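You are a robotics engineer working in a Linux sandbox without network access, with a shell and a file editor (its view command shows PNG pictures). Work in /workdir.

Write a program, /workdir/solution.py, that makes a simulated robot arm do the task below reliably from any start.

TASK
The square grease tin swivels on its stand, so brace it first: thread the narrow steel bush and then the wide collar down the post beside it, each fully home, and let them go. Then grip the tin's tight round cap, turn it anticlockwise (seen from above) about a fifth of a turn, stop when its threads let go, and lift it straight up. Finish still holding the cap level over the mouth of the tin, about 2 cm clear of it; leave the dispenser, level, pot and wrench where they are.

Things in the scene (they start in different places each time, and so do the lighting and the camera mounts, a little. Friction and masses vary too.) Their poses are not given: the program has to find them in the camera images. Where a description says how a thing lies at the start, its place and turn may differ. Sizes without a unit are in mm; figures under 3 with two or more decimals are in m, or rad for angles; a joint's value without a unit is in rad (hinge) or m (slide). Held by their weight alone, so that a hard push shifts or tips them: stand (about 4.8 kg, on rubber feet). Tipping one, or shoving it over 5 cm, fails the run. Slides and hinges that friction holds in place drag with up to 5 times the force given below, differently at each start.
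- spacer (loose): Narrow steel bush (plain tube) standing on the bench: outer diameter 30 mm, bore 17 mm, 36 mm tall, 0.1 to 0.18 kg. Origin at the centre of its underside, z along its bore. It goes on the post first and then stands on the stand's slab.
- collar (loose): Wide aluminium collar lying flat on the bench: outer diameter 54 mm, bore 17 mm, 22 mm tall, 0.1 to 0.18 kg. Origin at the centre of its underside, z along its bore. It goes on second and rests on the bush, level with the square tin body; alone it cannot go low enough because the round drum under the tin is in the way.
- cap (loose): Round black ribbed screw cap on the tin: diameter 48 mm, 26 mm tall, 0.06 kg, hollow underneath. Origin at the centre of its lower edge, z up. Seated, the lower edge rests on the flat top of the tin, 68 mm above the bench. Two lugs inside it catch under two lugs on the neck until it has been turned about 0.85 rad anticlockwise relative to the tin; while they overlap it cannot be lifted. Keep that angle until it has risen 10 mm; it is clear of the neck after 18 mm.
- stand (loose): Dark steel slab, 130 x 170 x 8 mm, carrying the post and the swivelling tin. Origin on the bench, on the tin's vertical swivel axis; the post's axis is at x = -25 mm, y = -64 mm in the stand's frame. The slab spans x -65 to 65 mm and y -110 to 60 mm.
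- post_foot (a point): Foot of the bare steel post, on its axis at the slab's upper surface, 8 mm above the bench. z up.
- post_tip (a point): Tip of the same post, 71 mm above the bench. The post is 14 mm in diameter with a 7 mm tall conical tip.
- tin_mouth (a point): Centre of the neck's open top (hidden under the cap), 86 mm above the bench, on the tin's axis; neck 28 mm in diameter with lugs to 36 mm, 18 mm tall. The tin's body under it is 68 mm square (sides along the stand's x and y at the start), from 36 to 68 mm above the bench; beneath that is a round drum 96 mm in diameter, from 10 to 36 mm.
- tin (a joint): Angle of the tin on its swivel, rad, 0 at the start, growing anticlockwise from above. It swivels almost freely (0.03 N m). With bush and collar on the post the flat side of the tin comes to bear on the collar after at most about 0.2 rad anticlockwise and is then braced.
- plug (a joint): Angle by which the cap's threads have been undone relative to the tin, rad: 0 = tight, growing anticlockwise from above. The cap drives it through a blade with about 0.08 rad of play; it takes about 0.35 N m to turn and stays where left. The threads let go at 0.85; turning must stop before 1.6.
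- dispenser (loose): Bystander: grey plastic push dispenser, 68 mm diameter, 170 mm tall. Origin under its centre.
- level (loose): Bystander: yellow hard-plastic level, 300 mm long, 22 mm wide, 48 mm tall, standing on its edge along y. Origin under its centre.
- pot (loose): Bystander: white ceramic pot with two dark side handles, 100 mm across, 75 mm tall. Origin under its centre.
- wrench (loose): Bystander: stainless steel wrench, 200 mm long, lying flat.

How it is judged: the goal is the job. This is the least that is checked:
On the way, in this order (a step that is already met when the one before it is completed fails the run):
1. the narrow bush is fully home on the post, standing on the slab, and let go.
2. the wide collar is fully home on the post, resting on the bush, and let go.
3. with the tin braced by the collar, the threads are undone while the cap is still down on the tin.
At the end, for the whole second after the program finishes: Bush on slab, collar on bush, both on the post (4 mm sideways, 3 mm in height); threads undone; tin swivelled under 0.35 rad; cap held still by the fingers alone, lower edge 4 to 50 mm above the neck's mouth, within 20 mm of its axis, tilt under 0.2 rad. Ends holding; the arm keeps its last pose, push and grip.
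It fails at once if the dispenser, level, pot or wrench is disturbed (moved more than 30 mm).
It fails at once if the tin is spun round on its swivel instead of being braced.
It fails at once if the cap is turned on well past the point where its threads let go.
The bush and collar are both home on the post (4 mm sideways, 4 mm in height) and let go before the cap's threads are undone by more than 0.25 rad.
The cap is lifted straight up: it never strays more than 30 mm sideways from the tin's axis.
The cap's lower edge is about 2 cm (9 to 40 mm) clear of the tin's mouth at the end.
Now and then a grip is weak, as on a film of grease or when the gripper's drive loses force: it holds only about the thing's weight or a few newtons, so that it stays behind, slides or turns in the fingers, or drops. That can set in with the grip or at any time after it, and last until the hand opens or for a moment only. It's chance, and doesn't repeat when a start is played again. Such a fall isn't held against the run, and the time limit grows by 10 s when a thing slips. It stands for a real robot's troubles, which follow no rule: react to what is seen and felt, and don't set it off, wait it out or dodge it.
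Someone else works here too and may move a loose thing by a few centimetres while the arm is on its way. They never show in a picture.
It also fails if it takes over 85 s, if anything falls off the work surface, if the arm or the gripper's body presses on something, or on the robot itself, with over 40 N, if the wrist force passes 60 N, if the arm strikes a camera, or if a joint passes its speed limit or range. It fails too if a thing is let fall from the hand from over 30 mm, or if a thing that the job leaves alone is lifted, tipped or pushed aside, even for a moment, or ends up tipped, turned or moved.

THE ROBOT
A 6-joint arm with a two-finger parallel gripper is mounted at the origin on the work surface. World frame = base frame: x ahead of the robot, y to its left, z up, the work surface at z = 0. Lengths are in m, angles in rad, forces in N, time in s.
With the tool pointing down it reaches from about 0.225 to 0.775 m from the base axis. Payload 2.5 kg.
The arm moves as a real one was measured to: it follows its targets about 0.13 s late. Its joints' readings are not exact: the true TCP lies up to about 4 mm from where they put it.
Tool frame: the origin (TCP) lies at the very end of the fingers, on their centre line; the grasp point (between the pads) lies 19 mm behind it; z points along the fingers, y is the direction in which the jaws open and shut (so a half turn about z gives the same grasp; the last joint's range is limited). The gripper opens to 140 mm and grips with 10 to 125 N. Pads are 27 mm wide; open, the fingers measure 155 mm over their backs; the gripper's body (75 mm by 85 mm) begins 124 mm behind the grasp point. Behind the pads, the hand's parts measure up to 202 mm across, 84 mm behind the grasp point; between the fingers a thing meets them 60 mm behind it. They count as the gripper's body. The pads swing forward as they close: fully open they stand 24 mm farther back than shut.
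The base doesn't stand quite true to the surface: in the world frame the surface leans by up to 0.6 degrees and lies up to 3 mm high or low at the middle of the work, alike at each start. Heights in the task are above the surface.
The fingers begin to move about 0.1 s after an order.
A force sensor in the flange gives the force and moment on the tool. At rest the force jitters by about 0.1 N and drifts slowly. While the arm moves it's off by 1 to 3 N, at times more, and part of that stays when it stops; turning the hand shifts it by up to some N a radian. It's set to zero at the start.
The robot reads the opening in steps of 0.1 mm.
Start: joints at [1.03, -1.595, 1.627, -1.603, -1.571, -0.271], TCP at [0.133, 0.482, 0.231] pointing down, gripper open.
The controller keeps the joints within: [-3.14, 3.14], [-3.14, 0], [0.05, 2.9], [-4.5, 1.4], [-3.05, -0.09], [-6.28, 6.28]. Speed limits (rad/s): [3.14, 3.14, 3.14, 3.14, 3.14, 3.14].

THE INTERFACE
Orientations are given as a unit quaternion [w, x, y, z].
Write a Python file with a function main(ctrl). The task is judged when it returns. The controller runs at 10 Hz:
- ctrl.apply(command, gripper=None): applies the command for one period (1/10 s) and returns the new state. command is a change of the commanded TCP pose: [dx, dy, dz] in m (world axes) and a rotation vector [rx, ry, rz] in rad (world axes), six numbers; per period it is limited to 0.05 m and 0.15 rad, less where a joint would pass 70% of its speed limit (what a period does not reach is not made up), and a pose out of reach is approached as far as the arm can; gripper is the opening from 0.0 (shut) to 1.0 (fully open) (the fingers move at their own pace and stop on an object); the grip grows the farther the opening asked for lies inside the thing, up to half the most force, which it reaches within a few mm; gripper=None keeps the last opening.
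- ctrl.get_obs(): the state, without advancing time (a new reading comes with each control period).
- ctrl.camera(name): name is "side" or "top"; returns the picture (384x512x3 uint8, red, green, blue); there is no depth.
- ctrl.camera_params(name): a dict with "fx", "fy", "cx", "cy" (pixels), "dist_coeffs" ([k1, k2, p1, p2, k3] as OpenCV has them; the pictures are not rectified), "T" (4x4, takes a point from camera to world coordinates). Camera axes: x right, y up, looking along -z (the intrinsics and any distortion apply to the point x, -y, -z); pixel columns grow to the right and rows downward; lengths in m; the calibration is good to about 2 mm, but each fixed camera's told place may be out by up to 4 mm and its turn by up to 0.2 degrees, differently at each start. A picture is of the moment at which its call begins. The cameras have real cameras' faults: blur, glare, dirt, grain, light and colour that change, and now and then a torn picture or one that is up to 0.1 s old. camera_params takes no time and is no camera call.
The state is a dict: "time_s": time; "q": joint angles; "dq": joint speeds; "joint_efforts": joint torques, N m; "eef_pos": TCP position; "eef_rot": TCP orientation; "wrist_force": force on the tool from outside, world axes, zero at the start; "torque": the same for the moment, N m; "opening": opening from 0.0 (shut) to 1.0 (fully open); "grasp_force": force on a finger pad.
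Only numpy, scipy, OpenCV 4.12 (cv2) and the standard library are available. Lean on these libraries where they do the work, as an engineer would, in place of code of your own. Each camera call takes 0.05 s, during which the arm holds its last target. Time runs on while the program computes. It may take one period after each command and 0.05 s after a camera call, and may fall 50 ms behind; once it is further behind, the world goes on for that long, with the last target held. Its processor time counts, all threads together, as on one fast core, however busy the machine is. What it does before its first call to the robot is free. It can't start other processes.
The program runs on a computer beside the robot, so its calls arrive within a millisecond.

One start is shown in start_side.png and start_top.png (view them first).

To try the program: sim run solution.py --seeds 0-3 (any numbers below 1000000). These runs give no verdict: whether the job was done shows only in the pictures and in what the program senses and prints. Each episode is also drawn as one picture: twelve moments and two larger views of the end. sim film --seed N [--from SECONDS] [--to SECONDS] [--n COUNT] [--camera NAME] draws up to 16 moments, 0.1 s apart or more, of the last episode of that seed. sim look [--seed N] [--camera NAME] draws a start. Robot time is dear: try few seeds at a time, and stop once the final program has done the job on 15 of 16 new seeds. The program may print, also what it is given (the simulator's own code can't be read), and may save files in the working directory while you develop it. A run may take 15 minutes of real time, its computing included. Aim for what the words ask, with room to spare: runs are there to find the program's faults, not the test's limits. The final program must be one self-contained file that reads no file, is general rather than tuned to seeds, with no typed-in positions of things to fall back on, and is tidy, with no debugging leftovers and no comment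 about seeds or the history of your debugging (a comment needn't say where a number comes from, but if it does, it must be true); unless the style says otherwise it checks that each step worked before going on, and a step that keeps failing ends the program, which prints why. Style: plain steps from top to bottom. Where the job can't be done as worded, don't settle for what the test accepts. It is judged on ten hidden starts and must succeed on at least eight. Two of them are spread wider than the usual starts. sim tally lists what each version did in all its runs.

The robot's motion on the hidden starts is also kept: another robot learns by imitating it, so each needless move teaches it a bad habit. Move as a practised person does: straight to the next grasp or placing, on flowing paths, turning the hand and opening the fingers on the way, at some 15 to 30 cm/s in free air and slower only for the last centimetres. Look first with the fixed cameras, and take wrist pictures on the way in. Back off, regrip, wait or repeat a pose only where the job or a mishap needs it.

View /workdir/start_side.png

View /workdir/start_top.png

```bash
cd /workdir; ls -la; sim --help; sim run --help; sim look --help; sim film --help; nproc; python3 -c "import cv2,scipy,numpy;print(cv2.__version__,scipy.__version__,numpy.__version__)"; python3 -c "import matplotlib"
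```

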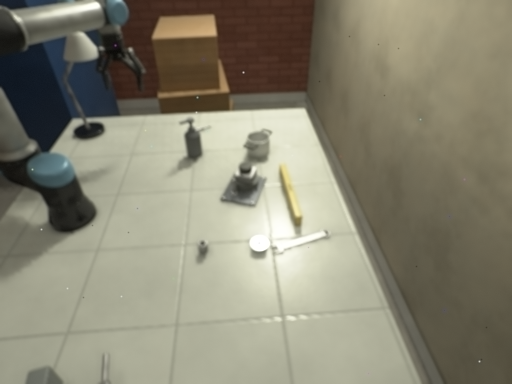

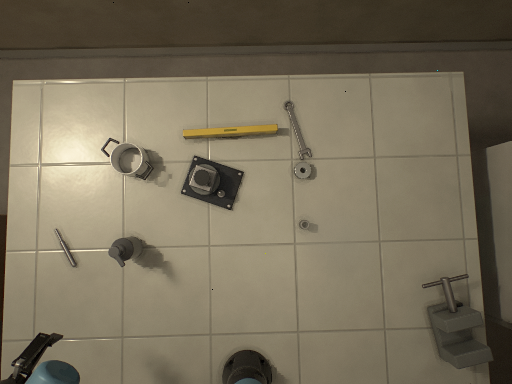

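```text
total 420
drwxr-xr-x  3 agent agent   4096 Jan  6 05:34 .
drwxr-xr-x 23 root  root    4096 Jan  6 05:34 ..
drwxr-xr-x  2 agent agent   4096 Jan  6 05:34 pics
-rw-r--r--  1 agent agent 180421 Jan  1  1970 start_side.png
-rw-r--r--  1 agent agent 232380 Jan  1  1970 start_top.png
usage: sim [-h] {run,look,film,tally} ...

positional arguments:
  {run,look,film,tally}

options:
  -h, --help            show this help message and exit
usage: sim run [-h] [--seeds SEEDS] [--film] program

positional arguments:
  program

options:
  -h, --help     show this help message and exit
  --seeds SEEDS
  --film
usage: sim look [-h] [--seed SEED] [--camera CAMERA]

options:
  -h, --help       show this help message and exit
  --seed SEED
  --camera CAMERA
usage: sim film [-h] [--seed SEED] [--from START] [--to STOP] [--n N]
                [--camera CAMERA]

options:
  -h, --help       show this help message and exit
  --seed SEED
  --from START
  --to STOP
  --n N
  --camera CAMERA
4
4.12.0 1.16.1 2.3.5
Traceback (most recent call last):
  File "<string>", line 1, in <module>
    import matplotlib
ModuleNotFoundError: No module named 'matplotlib'
```

```bash
cd /workdir; mkdir -p dev data; cat > dev/grab.py <<'E'
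import numpy as np, cv2, pickle, os, time
def main(ctrl):
    o=ctrl.get_obs(); print(o)
    d={'obs':o}
    for n in ('top','side'):
        d[n+'_p']=ctrl.camera_params(n); print(d[n+'_p'])
        d[n]=[ctrl.camera(n) for i in range(6)]
    print(ctrl.get_obs()['time_s'], os.getcwd(), dir(ctrl))
    k=len([f for f in os.listdir('/workdir/data') if f.startswith('g')])
    pickle.dump(d,open('/workdir/data/g%03d_%d.pkl'%(k,int(abs(d['top_p']['T'][0][3])*1e7)),'wb'))
E
time sim run dev/grab.py --seeds 0-1; ls data pics; sim look --seed 2; sim tally
```

```text
seed 0: ran (1.9 s)
  peaks (forces smoothed over 0.04 s; joint_speed as a share of its limit): {'wrist_N': 0.04, 'joint_speed': 0.0}
  printed:
    {'time_s': 0.0, 'q': array([ 1.029672, -1.594512,  1.62726 , -1.603488, -1.5708  , -0.27138 ]), 'dq': array([ 0.00195904, -0.00100372, -0.00387818, -0.00146721, -0.00347774,
           -0.0002054 ]), 'joint_efforts': array([  0.06036355, -22.71651945, -23.66314133,  -2.68916547,
            -0.03040356,   0.02682392]), 'eef_pos': array([0.13326533, 0.48189566, 0.23117393]), 'eef_rot': array([ 1.21302100e-05,  7.95765360e-01,  6.05605062e-01, -2.54834862e-05]), 'wrist_force': array([0., 0., 0.]), 'torque': array([-6.67417568e-05, -9.39077840e-04,  5.68057952e-04]), 'grasp_force': 0.0, 'opening': 0.9999428571428571}
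    {'fx': 391.672, 'fy': 391.672, 'cx': 253.02800000000002, 'cy': 173.652, 'dist_coeffs': array([0., 0., 0., 0., 0.]), 'T': array([[-0.00591609,  0.99310704, -0.11706157,  0.4878236 ],
           [-0.99995922, -0.00667402, -0.00608373, -0.04988902],
           [-0.00682307,  0.1170208 ,  0.99310603,  1.22350763],
           [ 0.        ,  0.        ,  0.        ,  1.        ]])}
    {'fx': 342.1653333333333, 'fy': 342.1653333333333, 'cx': 255.5, 'cy': 191.5, 'dist_coeffs': array([-0.05,  0.06,  0.  ,  0.  ,  0.  ]), 'T': array([[ 0.99710997,  0.04226389, -0.06313064,  0.55424549],
           [-0.07565532,  0.62816066, -0.77439683, -0.92254353],
           [ 0.00692716,  0.77693497,  0.62954274,  0.79345847],
           [ 0.        ,  0.        ,  0.        ,  1.        ]])}
    0.6 /workdir ['MotionError', '__class__', '__delattr__', '__dict__', '__dir__', '__doc__', '__eq__', '__format__', '__ge__', '__getattribute__', '__getstate__', '__gt__', '__hash__', '__init__', '__init_subclass__', '__le__', '__lt__', '__module__', '__ne__', '__new__', '__reduce__', '__reduce_ex__', '__repr__', '__setattr__', '__sizeof__', '__str__', '__subclasshook__', '__weakref__', 'apply', 'camera', 'camera_params', 'get_obs']
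seed 1: ran (1.9 s)
  peaks (forces smoothed over 0.04 s; joint_speed as a share of its limit): {'wrist_N': 0.04, 'joint_speed': 0.0}
  printed:
    {'time_s': 0.0, 'q': array([ 1.029708, -1.594488,  1.627212, -1.603524, -1.570788, -0.271284]), 'dq': array([-6.48000642e-04,  8.34062989e-04, -3.32214693e-03, -5.50728172e-05,
            3.77683554e-03,  3.08408584e-03]), 'joint_efforts': array([  0.07488057, -22.80430377, -23.63000846,  -2.6792238 ,
             0.04357192,   0.06238664]), 'eef_pos': array([0.13326048, 0.48192927, 0.23118958]), 'eef_rot': array([-4.54750494e-06,  7.95783528e-01,  6.05581189e-01,  1.64881988e-07]), 'wrist_force': array([0., 0., 0.]), 'torque': array([0.01088445, 0.00725588, 0.00410138]), 'grasp_force': 0.0, 'opening': 0.9999428571428571}
    {'fx': 391.672, 'fy': 391.672, 'cx': 253.02800000000002, 'cy': 173.652, 'dist_coeffs': array([0., 0., 0., 0., 0.]), 'T': array([[-0.02045238,  0.99194909, -0.12497483,  0.47191609],
           [-0.99974326, -0.02151039, -0.00712215, -0.04059769],
           [-0.00975306,  0.12479708,  0.99213435,  1.24690033],
           [ 0.        ,  0.        ,  0.        ,  1.        ]])}
    {'fx': 342.1653333333333, 'fy': 342.1653333333333, 'cx': 255.5, 'cy': 191.5, 'dist_coeffs': array([-0.05,  0.06,  0.  ,  0.  ,  0.  ]), 'T': array([[ 0.99505283,  0.07889453, -0.06037817,  0.55340711],
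           [-0.09683925,  0.63455715, -0.76678509, -0.90780404],
           [-0.02218175,  0.76883865,  0.63905798,  0.80884411],
           [ 0.        ,  0.        ,  0.        ,  1.        ]])}
    0.6 /workdir ['MotionError', '__class__', '__delattr__', '__dict__', '__dir__', '__doc__', '__eq__', '__format__', '__ge__', '__getattribute__', '__getstate__', '__gt__', '__hash__', '__init__', '__init_subclass__', '__le__', '__lt__', '__module__', '__ne__', '__new__', '__reduce__', '__reduce_ex__', '__repr__', '__setattr__', '__sizeof__', '__str__', '__subclasshook__', '__weakref__', 'apply', 'camera', 'camera_params', 'get_obs']
2 run
data:
g000_4878235.pkl
g001_4719160.pkl

pics:
picture: /workdir/pics/look_1.png
version 1, dev/grab.py: 2 runs, on seeds 0-1; peak wrist force 0 N, highest fall 0 mm, largest shift of a thing to be left alone 0 mm
The program as it stands hasn't run.

real	0m4.770s
user	0m0.024s
sys	0m0.011s
```

```bash
cd /workdir; sed -i 's/; print(o)//; s/; print(d\[n+._p.\])//; /os.getcwd/d' dev/grab.py; sim run dev/grab.py --seeds 2-11 | grep -c ran; ls data pics; cat > dev/mont.py <<'E'
import pickle,glob,cv2,numpy as np
fs=sorted(glob.glob('data/g*.pkl'))
D=[pickle.load(open(f,'rb')) for f in fs]
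for n in('top','side'):
    ims=[d[n][0][...,::-1] for d in D[:12]]
    cv2.imwrite(f'pics/m_{n}.png',np.vstack([np.hstack(ims[i:i+3]) for i in range(0,12,3)]))
E
python3 dev/mont.py
```

View /workdir/pics/m_top.png

View /workdir/pics/m_side.png

```text
10
data:
g000_4878235.pkl
g001_4719160.pkl
g002_4814323.pkl
g003_4957457.pkl
g004_4740551.pkl
g005_4826413.pkl
g006_5104004.pkl
g007_5022349.pkl
g008_4715036.pkl
g009_4808680.pkl
g010_5084983.pkl
g011_4798241.pkl

pics:
look_1.png
```

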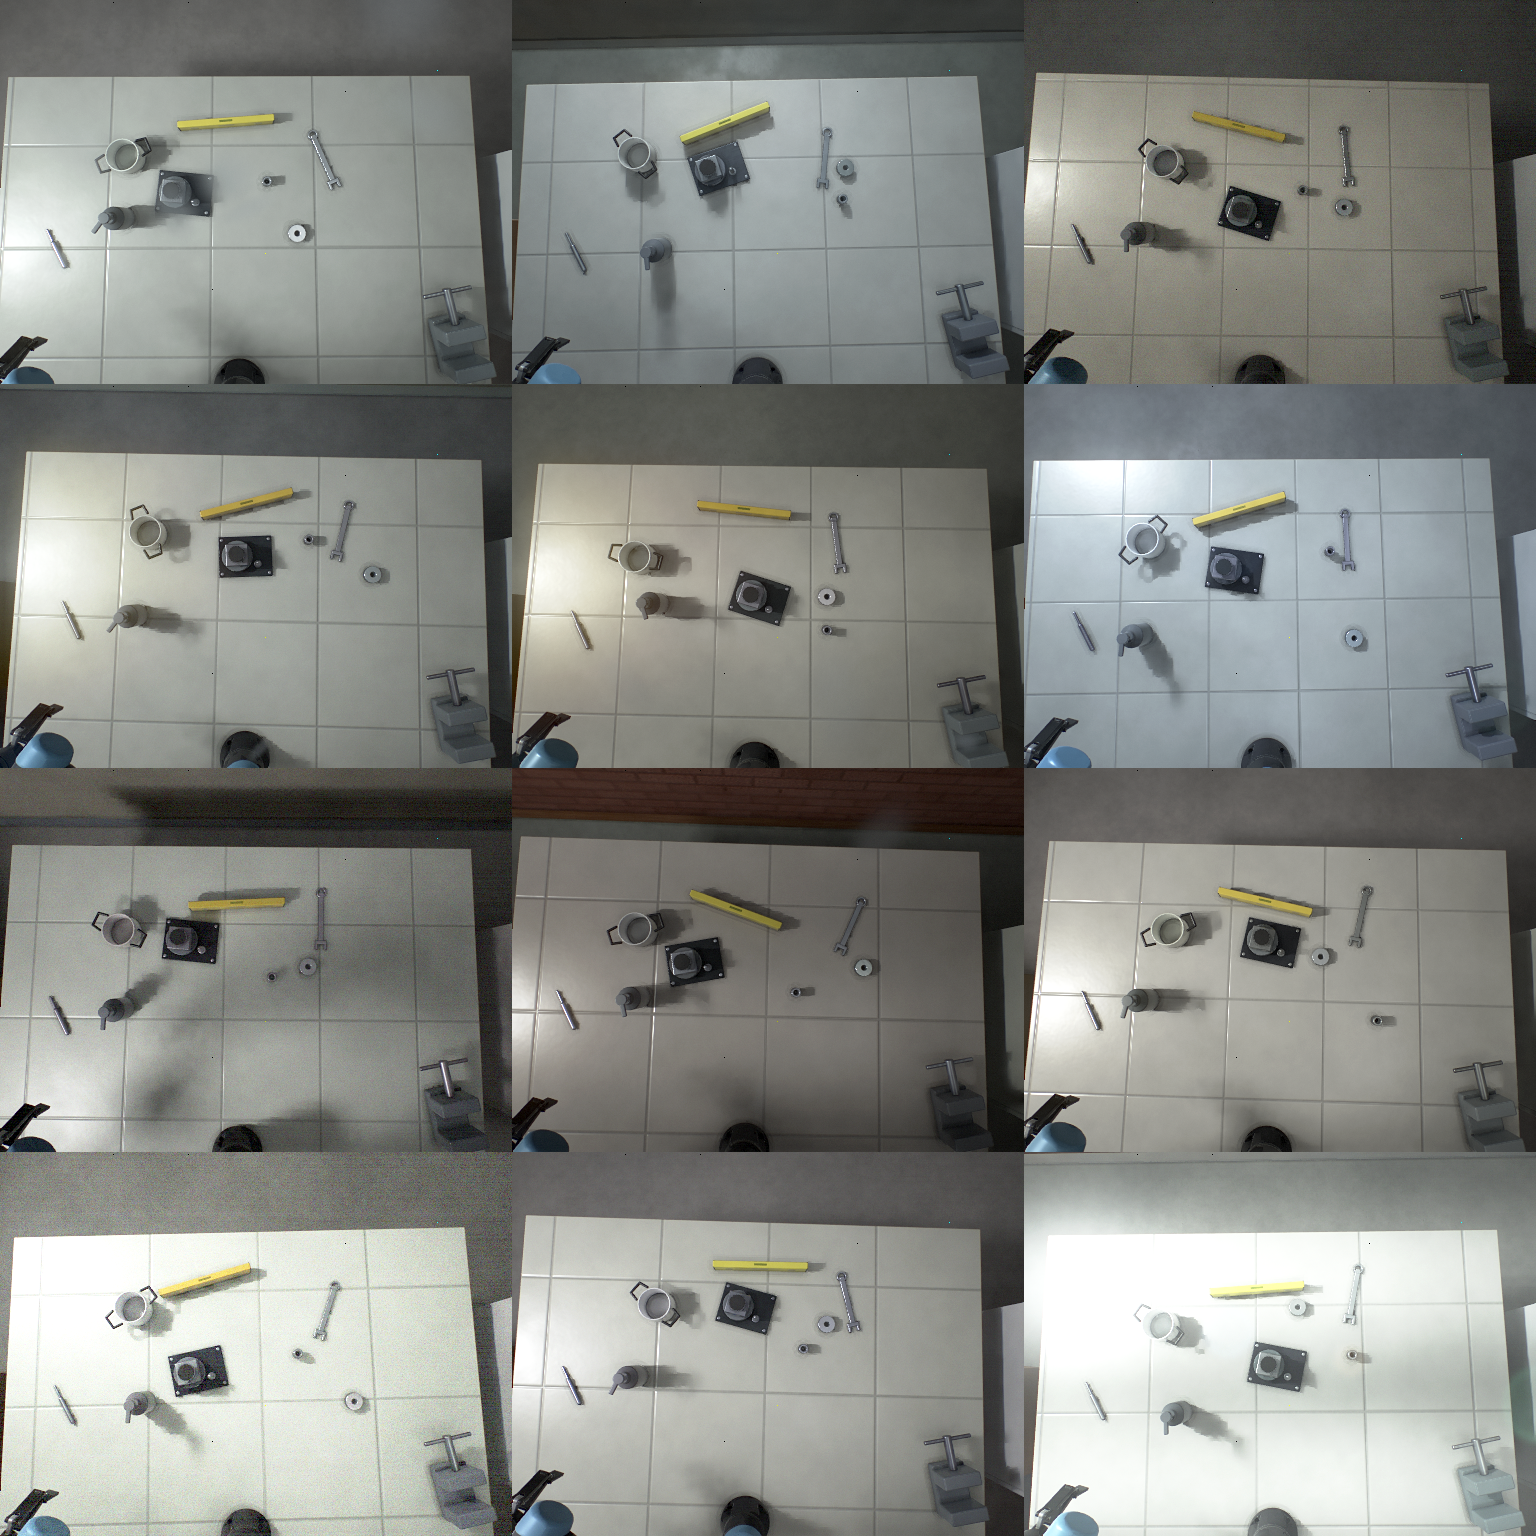

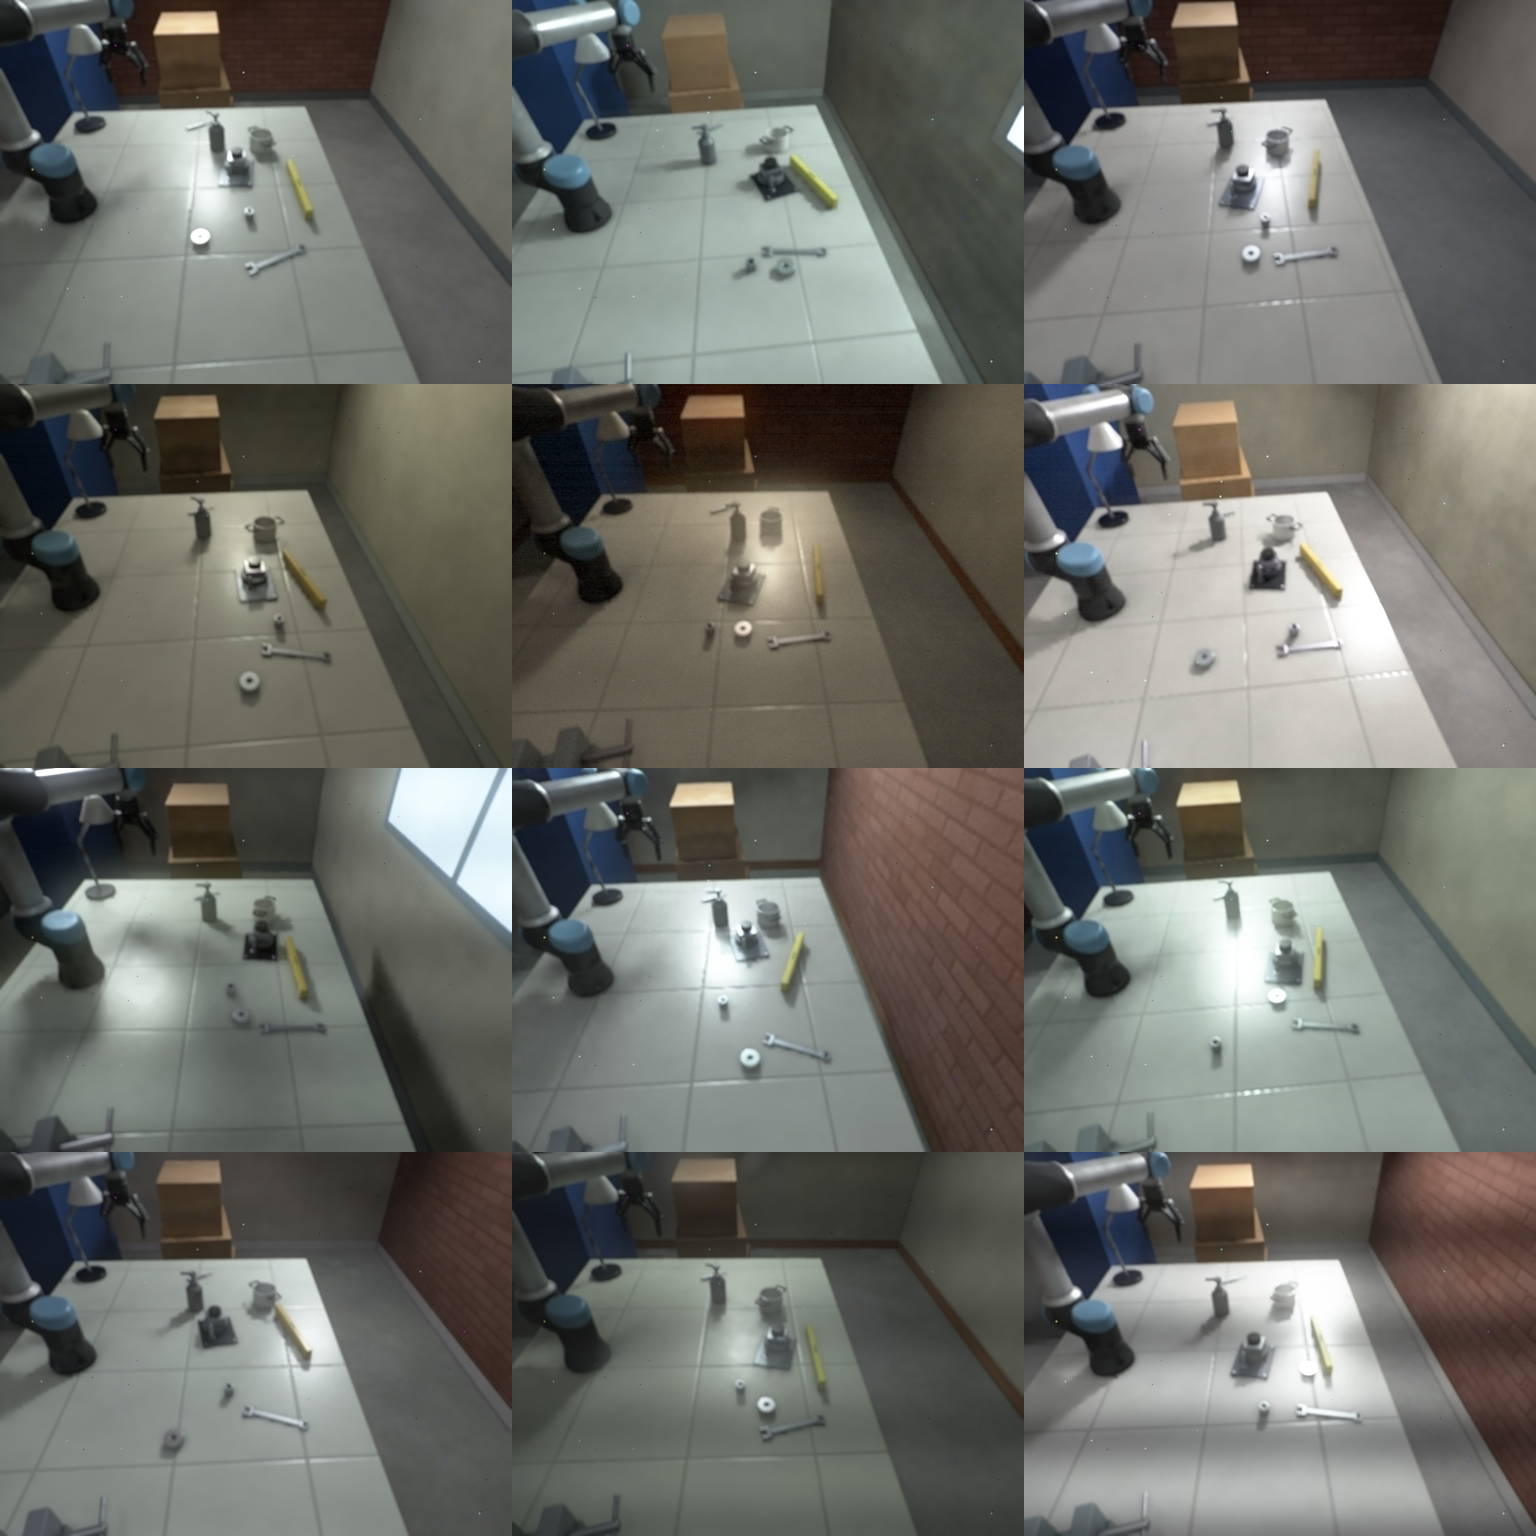

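```bash
cd /workdir; cat > dev/zoom.py <<'E'
import pickle,glob,cv2,numpy as np
fs=sorted(glob.glob('data/g*.pkl'))
D=[pickle.load(open(f,'rb')) for f in fs]
for k in range(2):
  ims=[]
  for d in D[6*k:6*k+6]:
    im=np.median(d['top'],0).astype(np.uint8)[...,::-1]
    ims.append(cv2.resize(im[130:270,140:390],None,fx=4,fy=4,interpolation=cv2.INTER_CUBIC))
  cv2.imwrite(f'pics/z{k}.png',np.vstack([np.hstack(ims[i:i+2]) for i in range(0,6,2)]))
E
python3 dev/zoom.py
```

View /workdir/pics/z0.png

View /workdir/pics/z1.png

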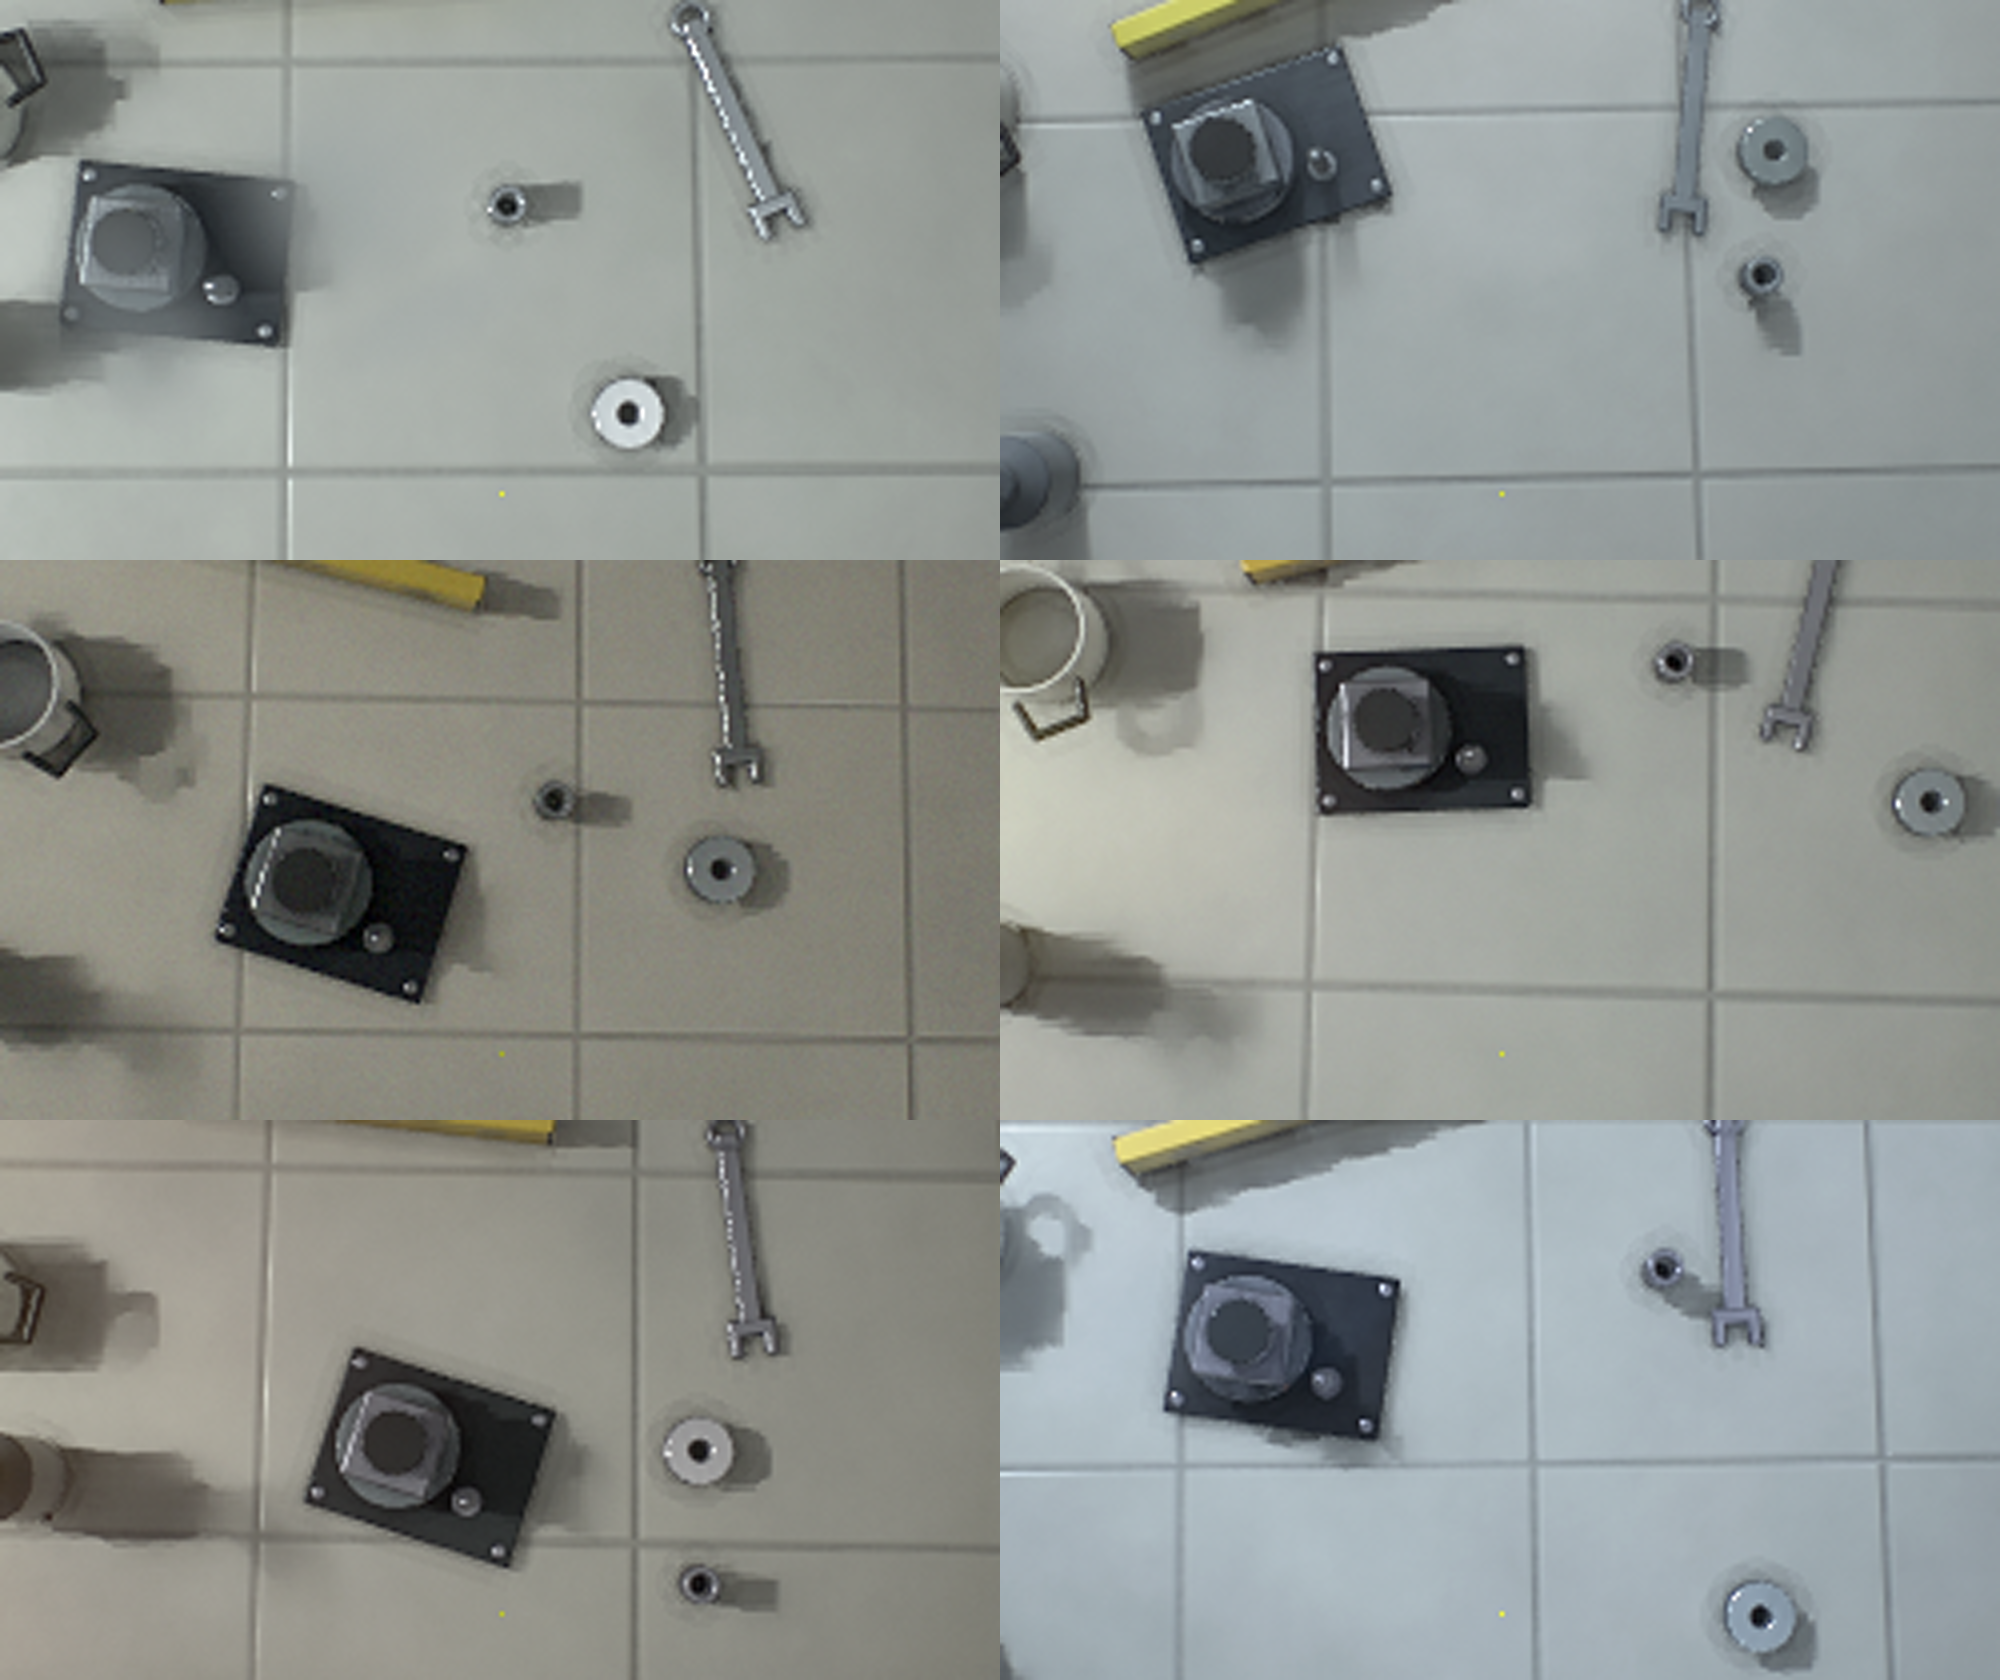

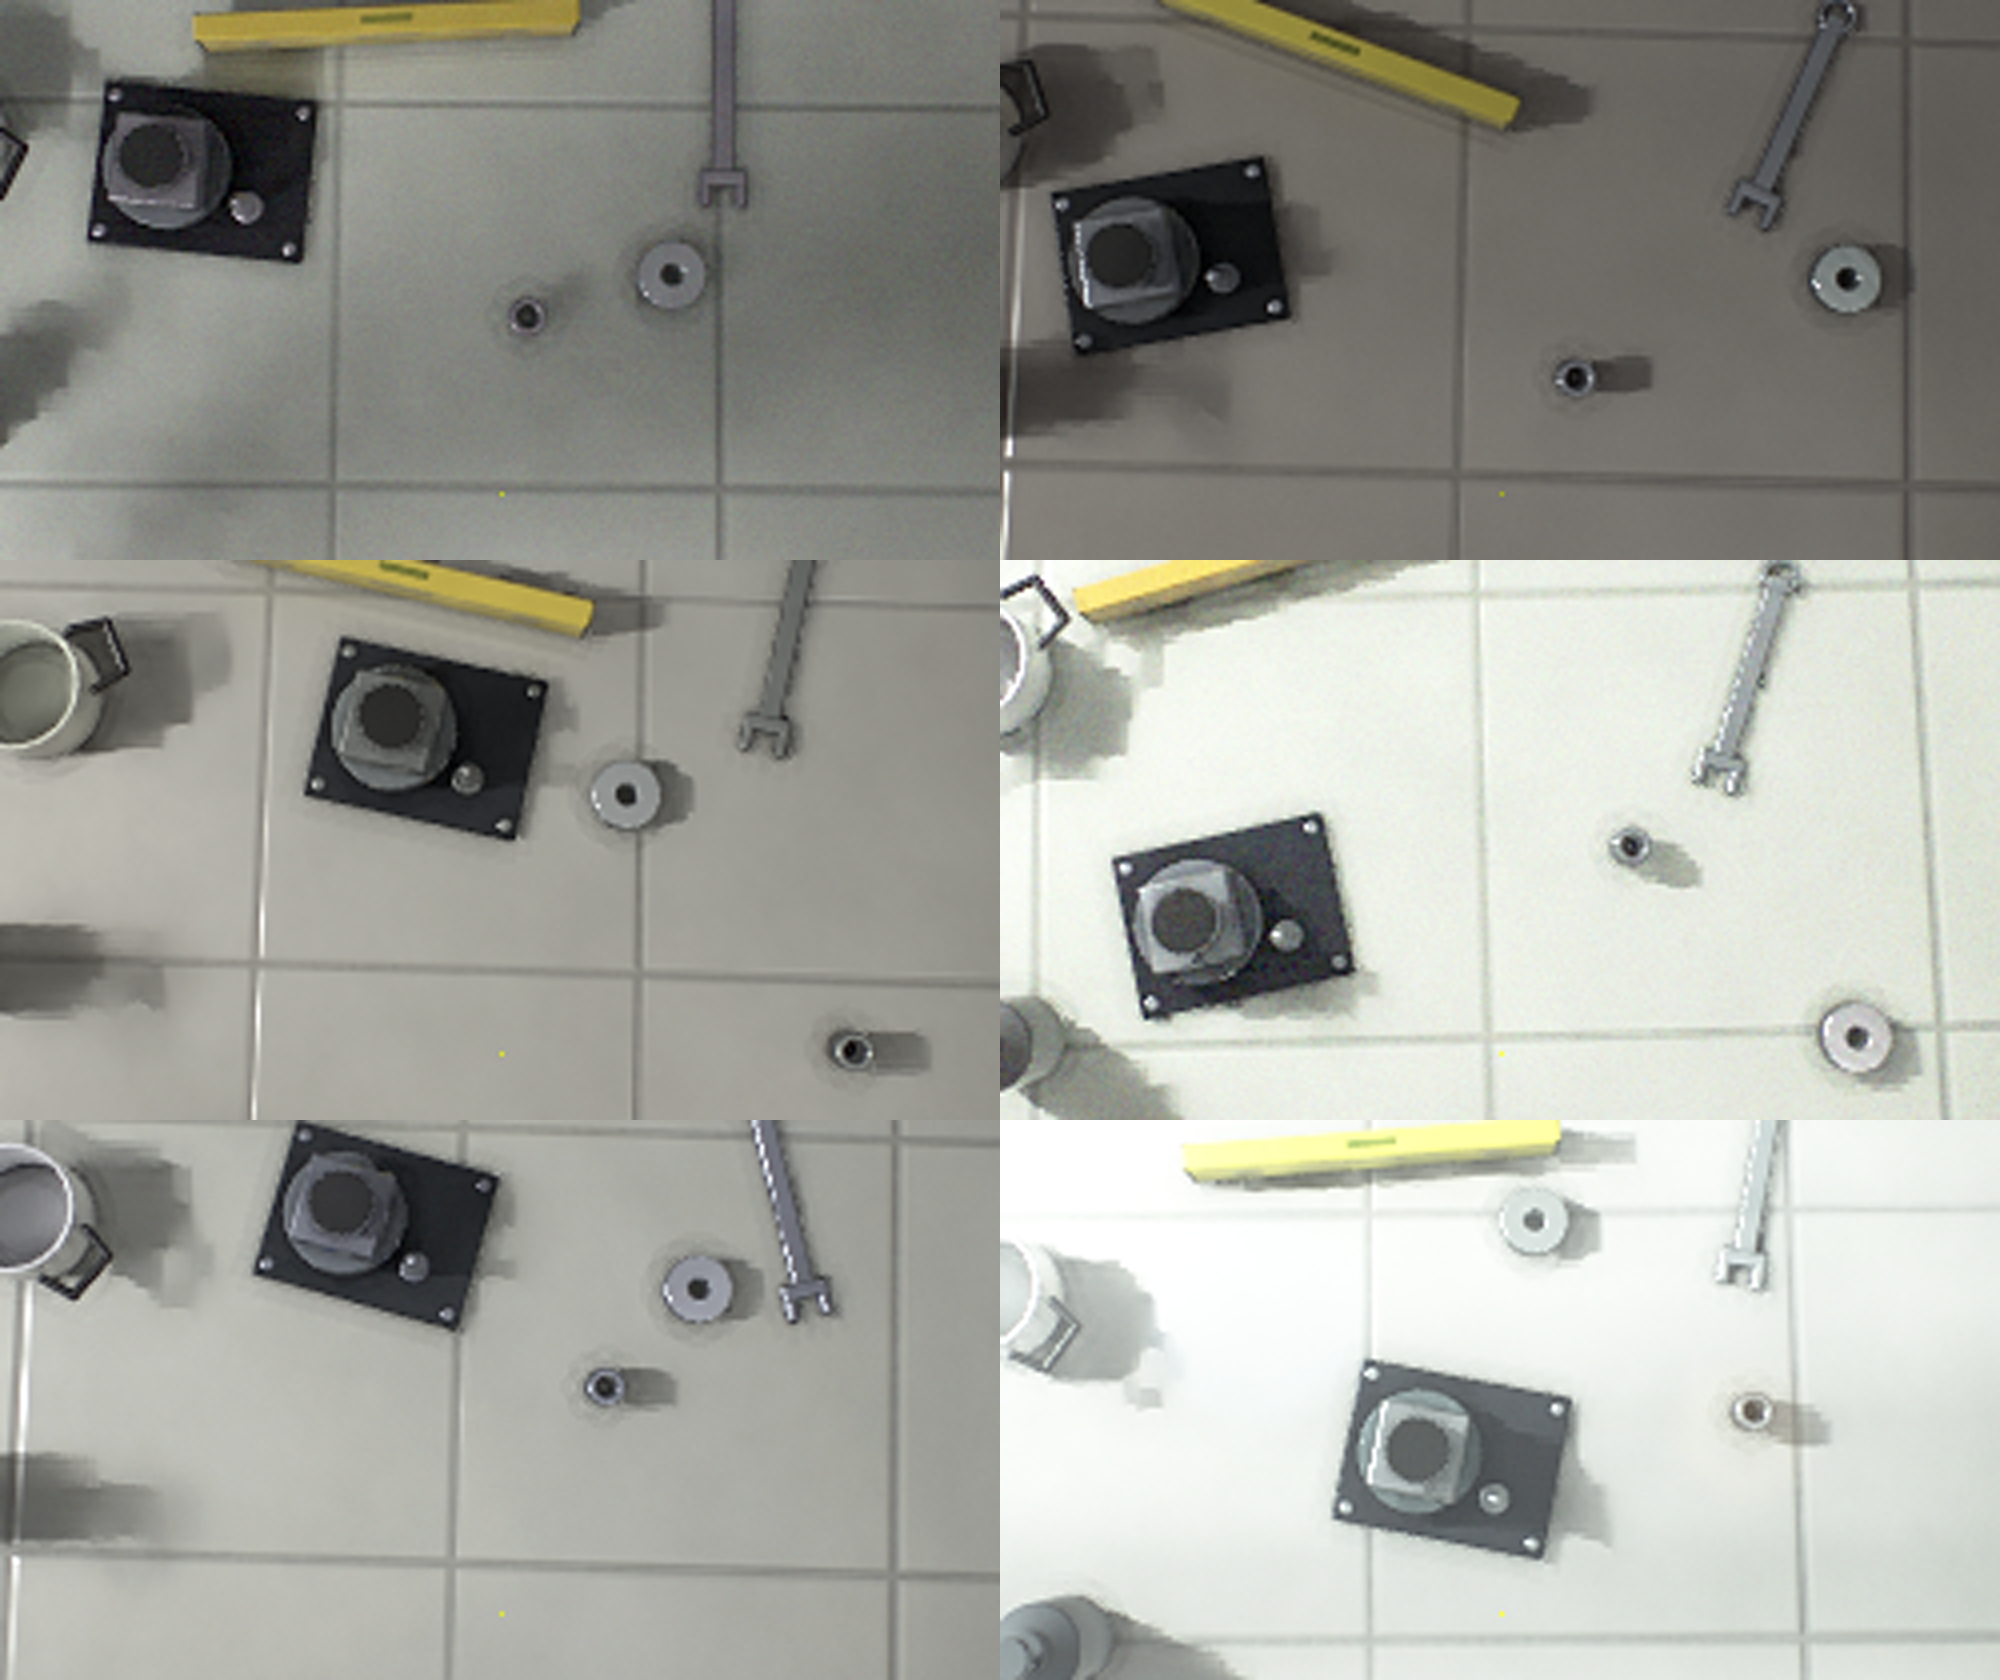

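```bash
cd /workdir; cat > dev/vis.py <<'E'
import cv2
import numpy as np
from scipy.ndimage import map_coordinates
from scipy.optimize import least_squares
cv2.setNumThreads(1)
def unit(a): return np.array([np.cos(a), np.sin(a)])
def rot2(a): return np.array([[np.cos(a), -np.sin(a)], [np.sin(a), np.cos(a)]])
class Camera:
    def __init__(self, p):
        self.K = np.array([[p["fx"], 0, p["cx"]], [0, p["fy"], p["cy"]], [0, 0, 1.0]])
        self.dist = np.asarray(p["dist_coeffs"], float)
        T = np.asarray(p["T"])
        self.pos = T[:3, 3]
        self.R = np.diag([1.0, -1, -1]) @ T[:3, :3].T
    def plan(self, img, centre, z, half, res):
        n = np.round(np.broadcast_to(half, 2) / res).astype(int)
        origin = np.asarray(centre) - n * res
        H = self.R @ np.array([[res, 0, origin[0] - self.pos[0]], [0, res, origin[1] - self.pos[1]], [0, 0, z - self.pos[2]]])
        mx, my = cv2.initUndistortRectifyMap(self.K, self.dist, np.linalg.inv(H), np.eye(3), tuple(int(k) for k in 2 * n + 1), cv2.CV_32FC1)
        return cv2.remap(img, mx, my, cv2.INTER_CUBIC, borderMode=cv2.BORDER_REPLICATE), origin
    def project(self, P):
        P = np.asarray(P, float)
        uv = cv2.projectPoints((P.reshape(-1, 3) - self.pos) @ self.R.T, np.zeros(3), np.zeros(3), self.K, self.dist)[0]
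        return uv.reshape(P.shape[:-1] + (2,))
    def sample(self, img, P):
        uv = self.project(P)
        return map_coordinates(img, [uv[..., 1], uv[..., 0]], order=1, mode="nearest")
def grey(rgb): return np.log(rgb.astype(np.float32).mean(2) + 20)

SLAB=np.array([0.065,0.085]); SLAB_C=np.array([0,-0.025])
def find_stand(cam,g,centre=(0.55,0.0),half=(0.33,0.5),angles=np.arange(-1.55,1.56,0.1)):
    res=0.004
    im,o=cam.plan(cv2.GaussianBlur(g,(0,0),0.8),centre,0.008,half,res)
    r=np.arange(-31,32)*res; G=np.stack(np.meshgrid(r,r),-1)
    best=(-1,)
    for a in angles:
        d=(np.abs(G@rot2(a))-SLAB).max(-1)
        t=(np.sign(d)*(np.abs(d)<0.011)).astype(np.float32)
        t=np.where(t>0,t/(t>0).sum(),t/(t<0).sum()).astype(np.float32)
        _,s,_,l=cv2.minMaxLoc(cv2.matchTemplate(im,t,cv2.TM_CCORR))
        if s>best[0]: best=(s,o+(np.array(l)+31)*res,a)
    s,c,a=best
    pts=[];nrm=[]
    for k in (0,1):
        for sg in (-1,1):
            for u in np.linspace(-.88,.88,18):
                p=np.zeros(2);n=np.zeros(2);p[k]=sg*SLAB[k];p[1-k]=u*SLAB[1-k];n[k]=sg
                pts.append(p);nrm.append(n)
    pts=np.array(pts);nrm=np.array(nrm)
    for reach in (0.010,0.005):
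        off=np.arange(-reach,reach+1e-6,0.0005)
        P=c+pts@rot2(a).T;N=nrm@rot2(a).T
        z=np.where(((cam.pos[:2]-P)*N).sum(1)>0,0.0,0.008)
        Q=P[:,None]+off[None,:,None]*N[:,None]
        Z=np.broadcast_to(z[:,None,None],Q.shape[:2]+(1,))
        f=lambda d:np.exp(cam.sample(g,np.concatenate([Q+d*N[:,None],Z],-1)))
        step=f(0.002)-f(-0.002)
        w=np.maximum(step-0.6*step.max(1,keepdims=True),0)**2+1e-12
        E=P+N*((w*off).sum(1)/w.sum(1))[:,None]
        fit=least_squares(lambda v:(((E-v[:2])@rot2(v[2])-pts)*nrm).sum(1)-v[3],[*c,a,0],loss='cauchy',f_scale=0.0007,x_scale=[1,1,10,1])
        c,a=fit.x[:2],fit.x[2]
    q=np.mean(np.abs(fit.fun)<0.0015)
    return c-rot2(a)@SLAB_C,a,s,q,fit.x[3],np.median(np.abs(fit.fun))

def ring_scores(cam,g,R,h,centre,half,res=0.0015):
    im,o=cam.plan(g,centre,h,half,res)
    gx,gy=(cv2.Sobel(im,cv2.CV_32F,*d,scale=1/8) for d in((1,0),(0,1)))
    m=np.hypot(gx,gy)+0.012
    gx/=m;gy/=m
    n=int(R/res)+4
    X,Y=np.meshgrid(np.arange(-n,n+1)*res,np.arange(-n,n+1)*res)
    r,t=np.hypot(X,Y),np.arctan2(Y,X)
    def band(r0):
        b=np.exp(-0.5*((r-r0)/0.0012)**2);return b/b.sum()
    F=lambda a,k:cv2.filter2D(a,-1,k.astype(np.float32))
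    b=band(0.0085); bore=F(gx,b*np.cos(t))+F(gy,b*np.sin(t))
    b=band(R); rim=F(gx*gx-gy*gy,b*np.cos(2*t))+F(2*gx*gy,b*np.sin(2*t))
    return im,o,bore,rim
E
cat > dev/t1.py <<'E'
import pickle,glob,time,sys
sys.path.insert(0,'dev')
from vis import *
from scipy.ndimage import maximum_filter
D=[pickle.load(open(f,'rb')) for f in sorted(glob.glob('data/g*.pkl'))]
np.set_printoptions(precision=4,suppress=True,linewidth=160)
for d in D:
    cam=Camera(d['top_p']);g=grey(d['top'][0])
    t=time.time();r=find_stand(cam,g);print(r[0],np.array(r[1:]),time.time()-t, np.std([find_stand(cam,grey(i))[0] for i in d['top']],0))
    for R,h in((0.015,0.036),(0.027,0.022)):
        t=time.time();im,o,b,r=ring_scores(cam,g,R,h,(0.55,0),(0.33,0.55));t=time.time()-t
        s=np.maximum(b,0)*np.maximum(r,0)
        iy,ix=np.nonzero((s==maximum_filter(s,15))&(s>0.02))
        k=np.argsort(-s[iy,ix])[:3]
        print('   ',R,round(t,3),*[np.array([o[0]+ix[j]*.0015,o[1]+iy[j]*.0015,b[iy[j],ix[j]],r[iy[j],ix[j]]]).round(3) for j in k])
E
python3 dev/t1.py
```

```text
[0.5751 0.1978] [-0.0998  0.3247  0.9028  0.0004  0.0004] 0.028377294540405273 [0. 0.]
    0.015 0.048 [ 0.606 -0.082  0.88   0.428] [ 0.446 -0.172  0.907  0.168] [ 0.752 -0.226  0.567  0.268]
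    0.027 0.065 [ 0.448 -0.172  0.934  0.589] [0.504 0.381 0.412 0.241] [0.67  0.291 0.406 0.205]
[0.6405 0.1412] [0.31   0.3679 0.6944 0.0001 0.0006] 0.025351524353027344 [0.0005 0.0002]
    0.015 0.047 [ 0.544 -0.27   0.877  0.465] [ 0.756 -0.234  0.48   0.304] [0.745 0.422 0.371 0.338]
    0.027 0.068 [ 0.643 -0.285  0.846  0.516] [0.636 0.163 0.403 0.267] [0.618 0.069 0.492 0.191]
[0.5131 0.0679] [-0.2881  0.842   0.9722  0.0002  0.0003] 0.021277189254760742 [0.     0.0001]
    0.015 0.048 [ 0.58  -0.122  0.843  0.426] [ 0.776 -0.246  0.684  0.223] [0.708 0.362 0.316 0.36 ]
    0.027 0.065 [ 0.528 -0.252  0.84   0.481] [0.534 0.078 0.387 0.255] [0.442 0.33  0.534 0.185]
[0.6135 0.036 ] [0.0547 0.7413 0.9722 0.0001 0.0004] 0.020951032638549805 [0. 0.]
    0.015 0.046 [ 0.673 -0.186  0.801  0.477] [ 0.786 -0.31   0.589  0.262] [ 0.669 -0.232  0.399  0.347]
    0.027 0.065 [ 0.566 -0.387  0.871  0.514] [ 0.576 -0.028  0.356  0.254] [ 0.676 -0.189  0.72   0.125]
[0.5164 0.0215] [-0.2969  0.603   1.     -0.0001  0.0003] 0.021068334579467773 [0. 0.]
    0.015 0.048 [ 0.415 -0.21   0.825  0.502] [ 0.769 -0.232  0.485  0.357] [ 0.516 -0.21   0.943  0.159]
    0.027 0.066 [ 0.517 -0.211  0.934  0.492] [0.532 0.006 0.466 0.196] [0.52  0.024 0.156 0.579]
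[0.5875 0.1199] [-0.1533  0.6391  0.9583  0.0002  0.0003] 0.021634340286254883 [0. 0.]
    0.015 0.048 [ 0.639 -0.204  0.869  0.432] [ 0.76  -0.254  0.581  0.25 ] [ 0.589 -0.256  0.47   0.261]
    0.027 0.065 [ 0.37 -0.27  0.91  0.5 ] [0.552 0.156 0.433 0.291] [0.536 0.06  0.364 0.274]
[0.6389 0.1811] [-0.0899  0.7496  0.9583  0.0001  0.0004] 0.02155447006225586 [0.0001 0.0001]
    0.015 0.047 [ 0.524 -0.099  0.863  0.362] [0.358 0.518 0.452 0.256] [0.412 0.546 0.478 0.23 ]
    0.027 0.065 [ 0.558 -0.211  0.913  0.422] [0.633 0.18  0.517 0.217] [0.649 0.192 0.206 0.543]
[0.5524 0.1943] [0.1989 0.5981 0.9444 0.0001 0.0003] 0.021541357040405273 [0. 0.]
    0.015 0.046 [ 0.471 -0.147  0.856  0.399] [0.358 0.514 0.52  0.283] [ 0.548 -0.357  0.782  0.183]
    0.027 0.062 [ 0.552 -0.36   0.897  0.613] [0.432 0.356 0.337 0.316] [0.682 0.291 0.473 0.216]
[0.6326 0.0293] [-0.1915  0.7438  1.     -0.0001  0.0004] 0.020738840103149414 [0. 0.]
    0.015 0.046 [ 0.397 -0.321  0.801  0.484] [ 0.798 -0.291  0.494  0.33 ] [0.36  0.514 0.59  0.237]
    0.027 0.064 [ 0.586 -0.15   0.904  0.54 ] [0.428 0.404 0.422 0.257] [0.652 0.017 0.36  0.256]
[0.4952 0.1663] [0.1934 0.6976 0.9444 0.0003 0.0003] 0.02069258689880371 [0.0001 0.    ]
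    0.015 0.047 [ 0.546 -0.171  0.856  0.364] [ 0.763 -0.294  0.698  0.187] [ 0.398 -0.332  0.441  0.27 ]
    0.027 0.063 [ 0.396 -0.34   0.874  0.549] [0.493 0.174 0.33  0.396] [0.483 0.194 0.37  0.269]
[0.6681 0.0437] [-0.248   0.7242  1.     -0.      0.0004] 0.0200803279876709 [0. 0.]
    0.015 0.045 [ 0.536 -0.162  0.759  0.535] [ 0.772 -0.276  0.552  0.288] [ 0.614 -0.231  0.622  0.159]
    0.027 0.064 [ 0.618 -0.236  0.866  0.483] [0.678 0.068 0.451 0.233] [ 0.681 -0.063  0.424  0.242]
[0.5047 0.0066] [-0.2001  0.4586  0.9722  0.0003  0.0004] 0.020929813385009766 [0.     0.0001]
    0.015 0.045 [ 0.535 -0.252  0.857  0.492] [ 0.642 -0.246  0.45   0.263] [ 0.81  -0.279  0.436  0.204]
    0.027 0.063 [ 0.688 -0.084  0.879  0.384] [ 0.523 -0.004  0.371  0.268] [0.344 0.302 0.372 0.264]
```

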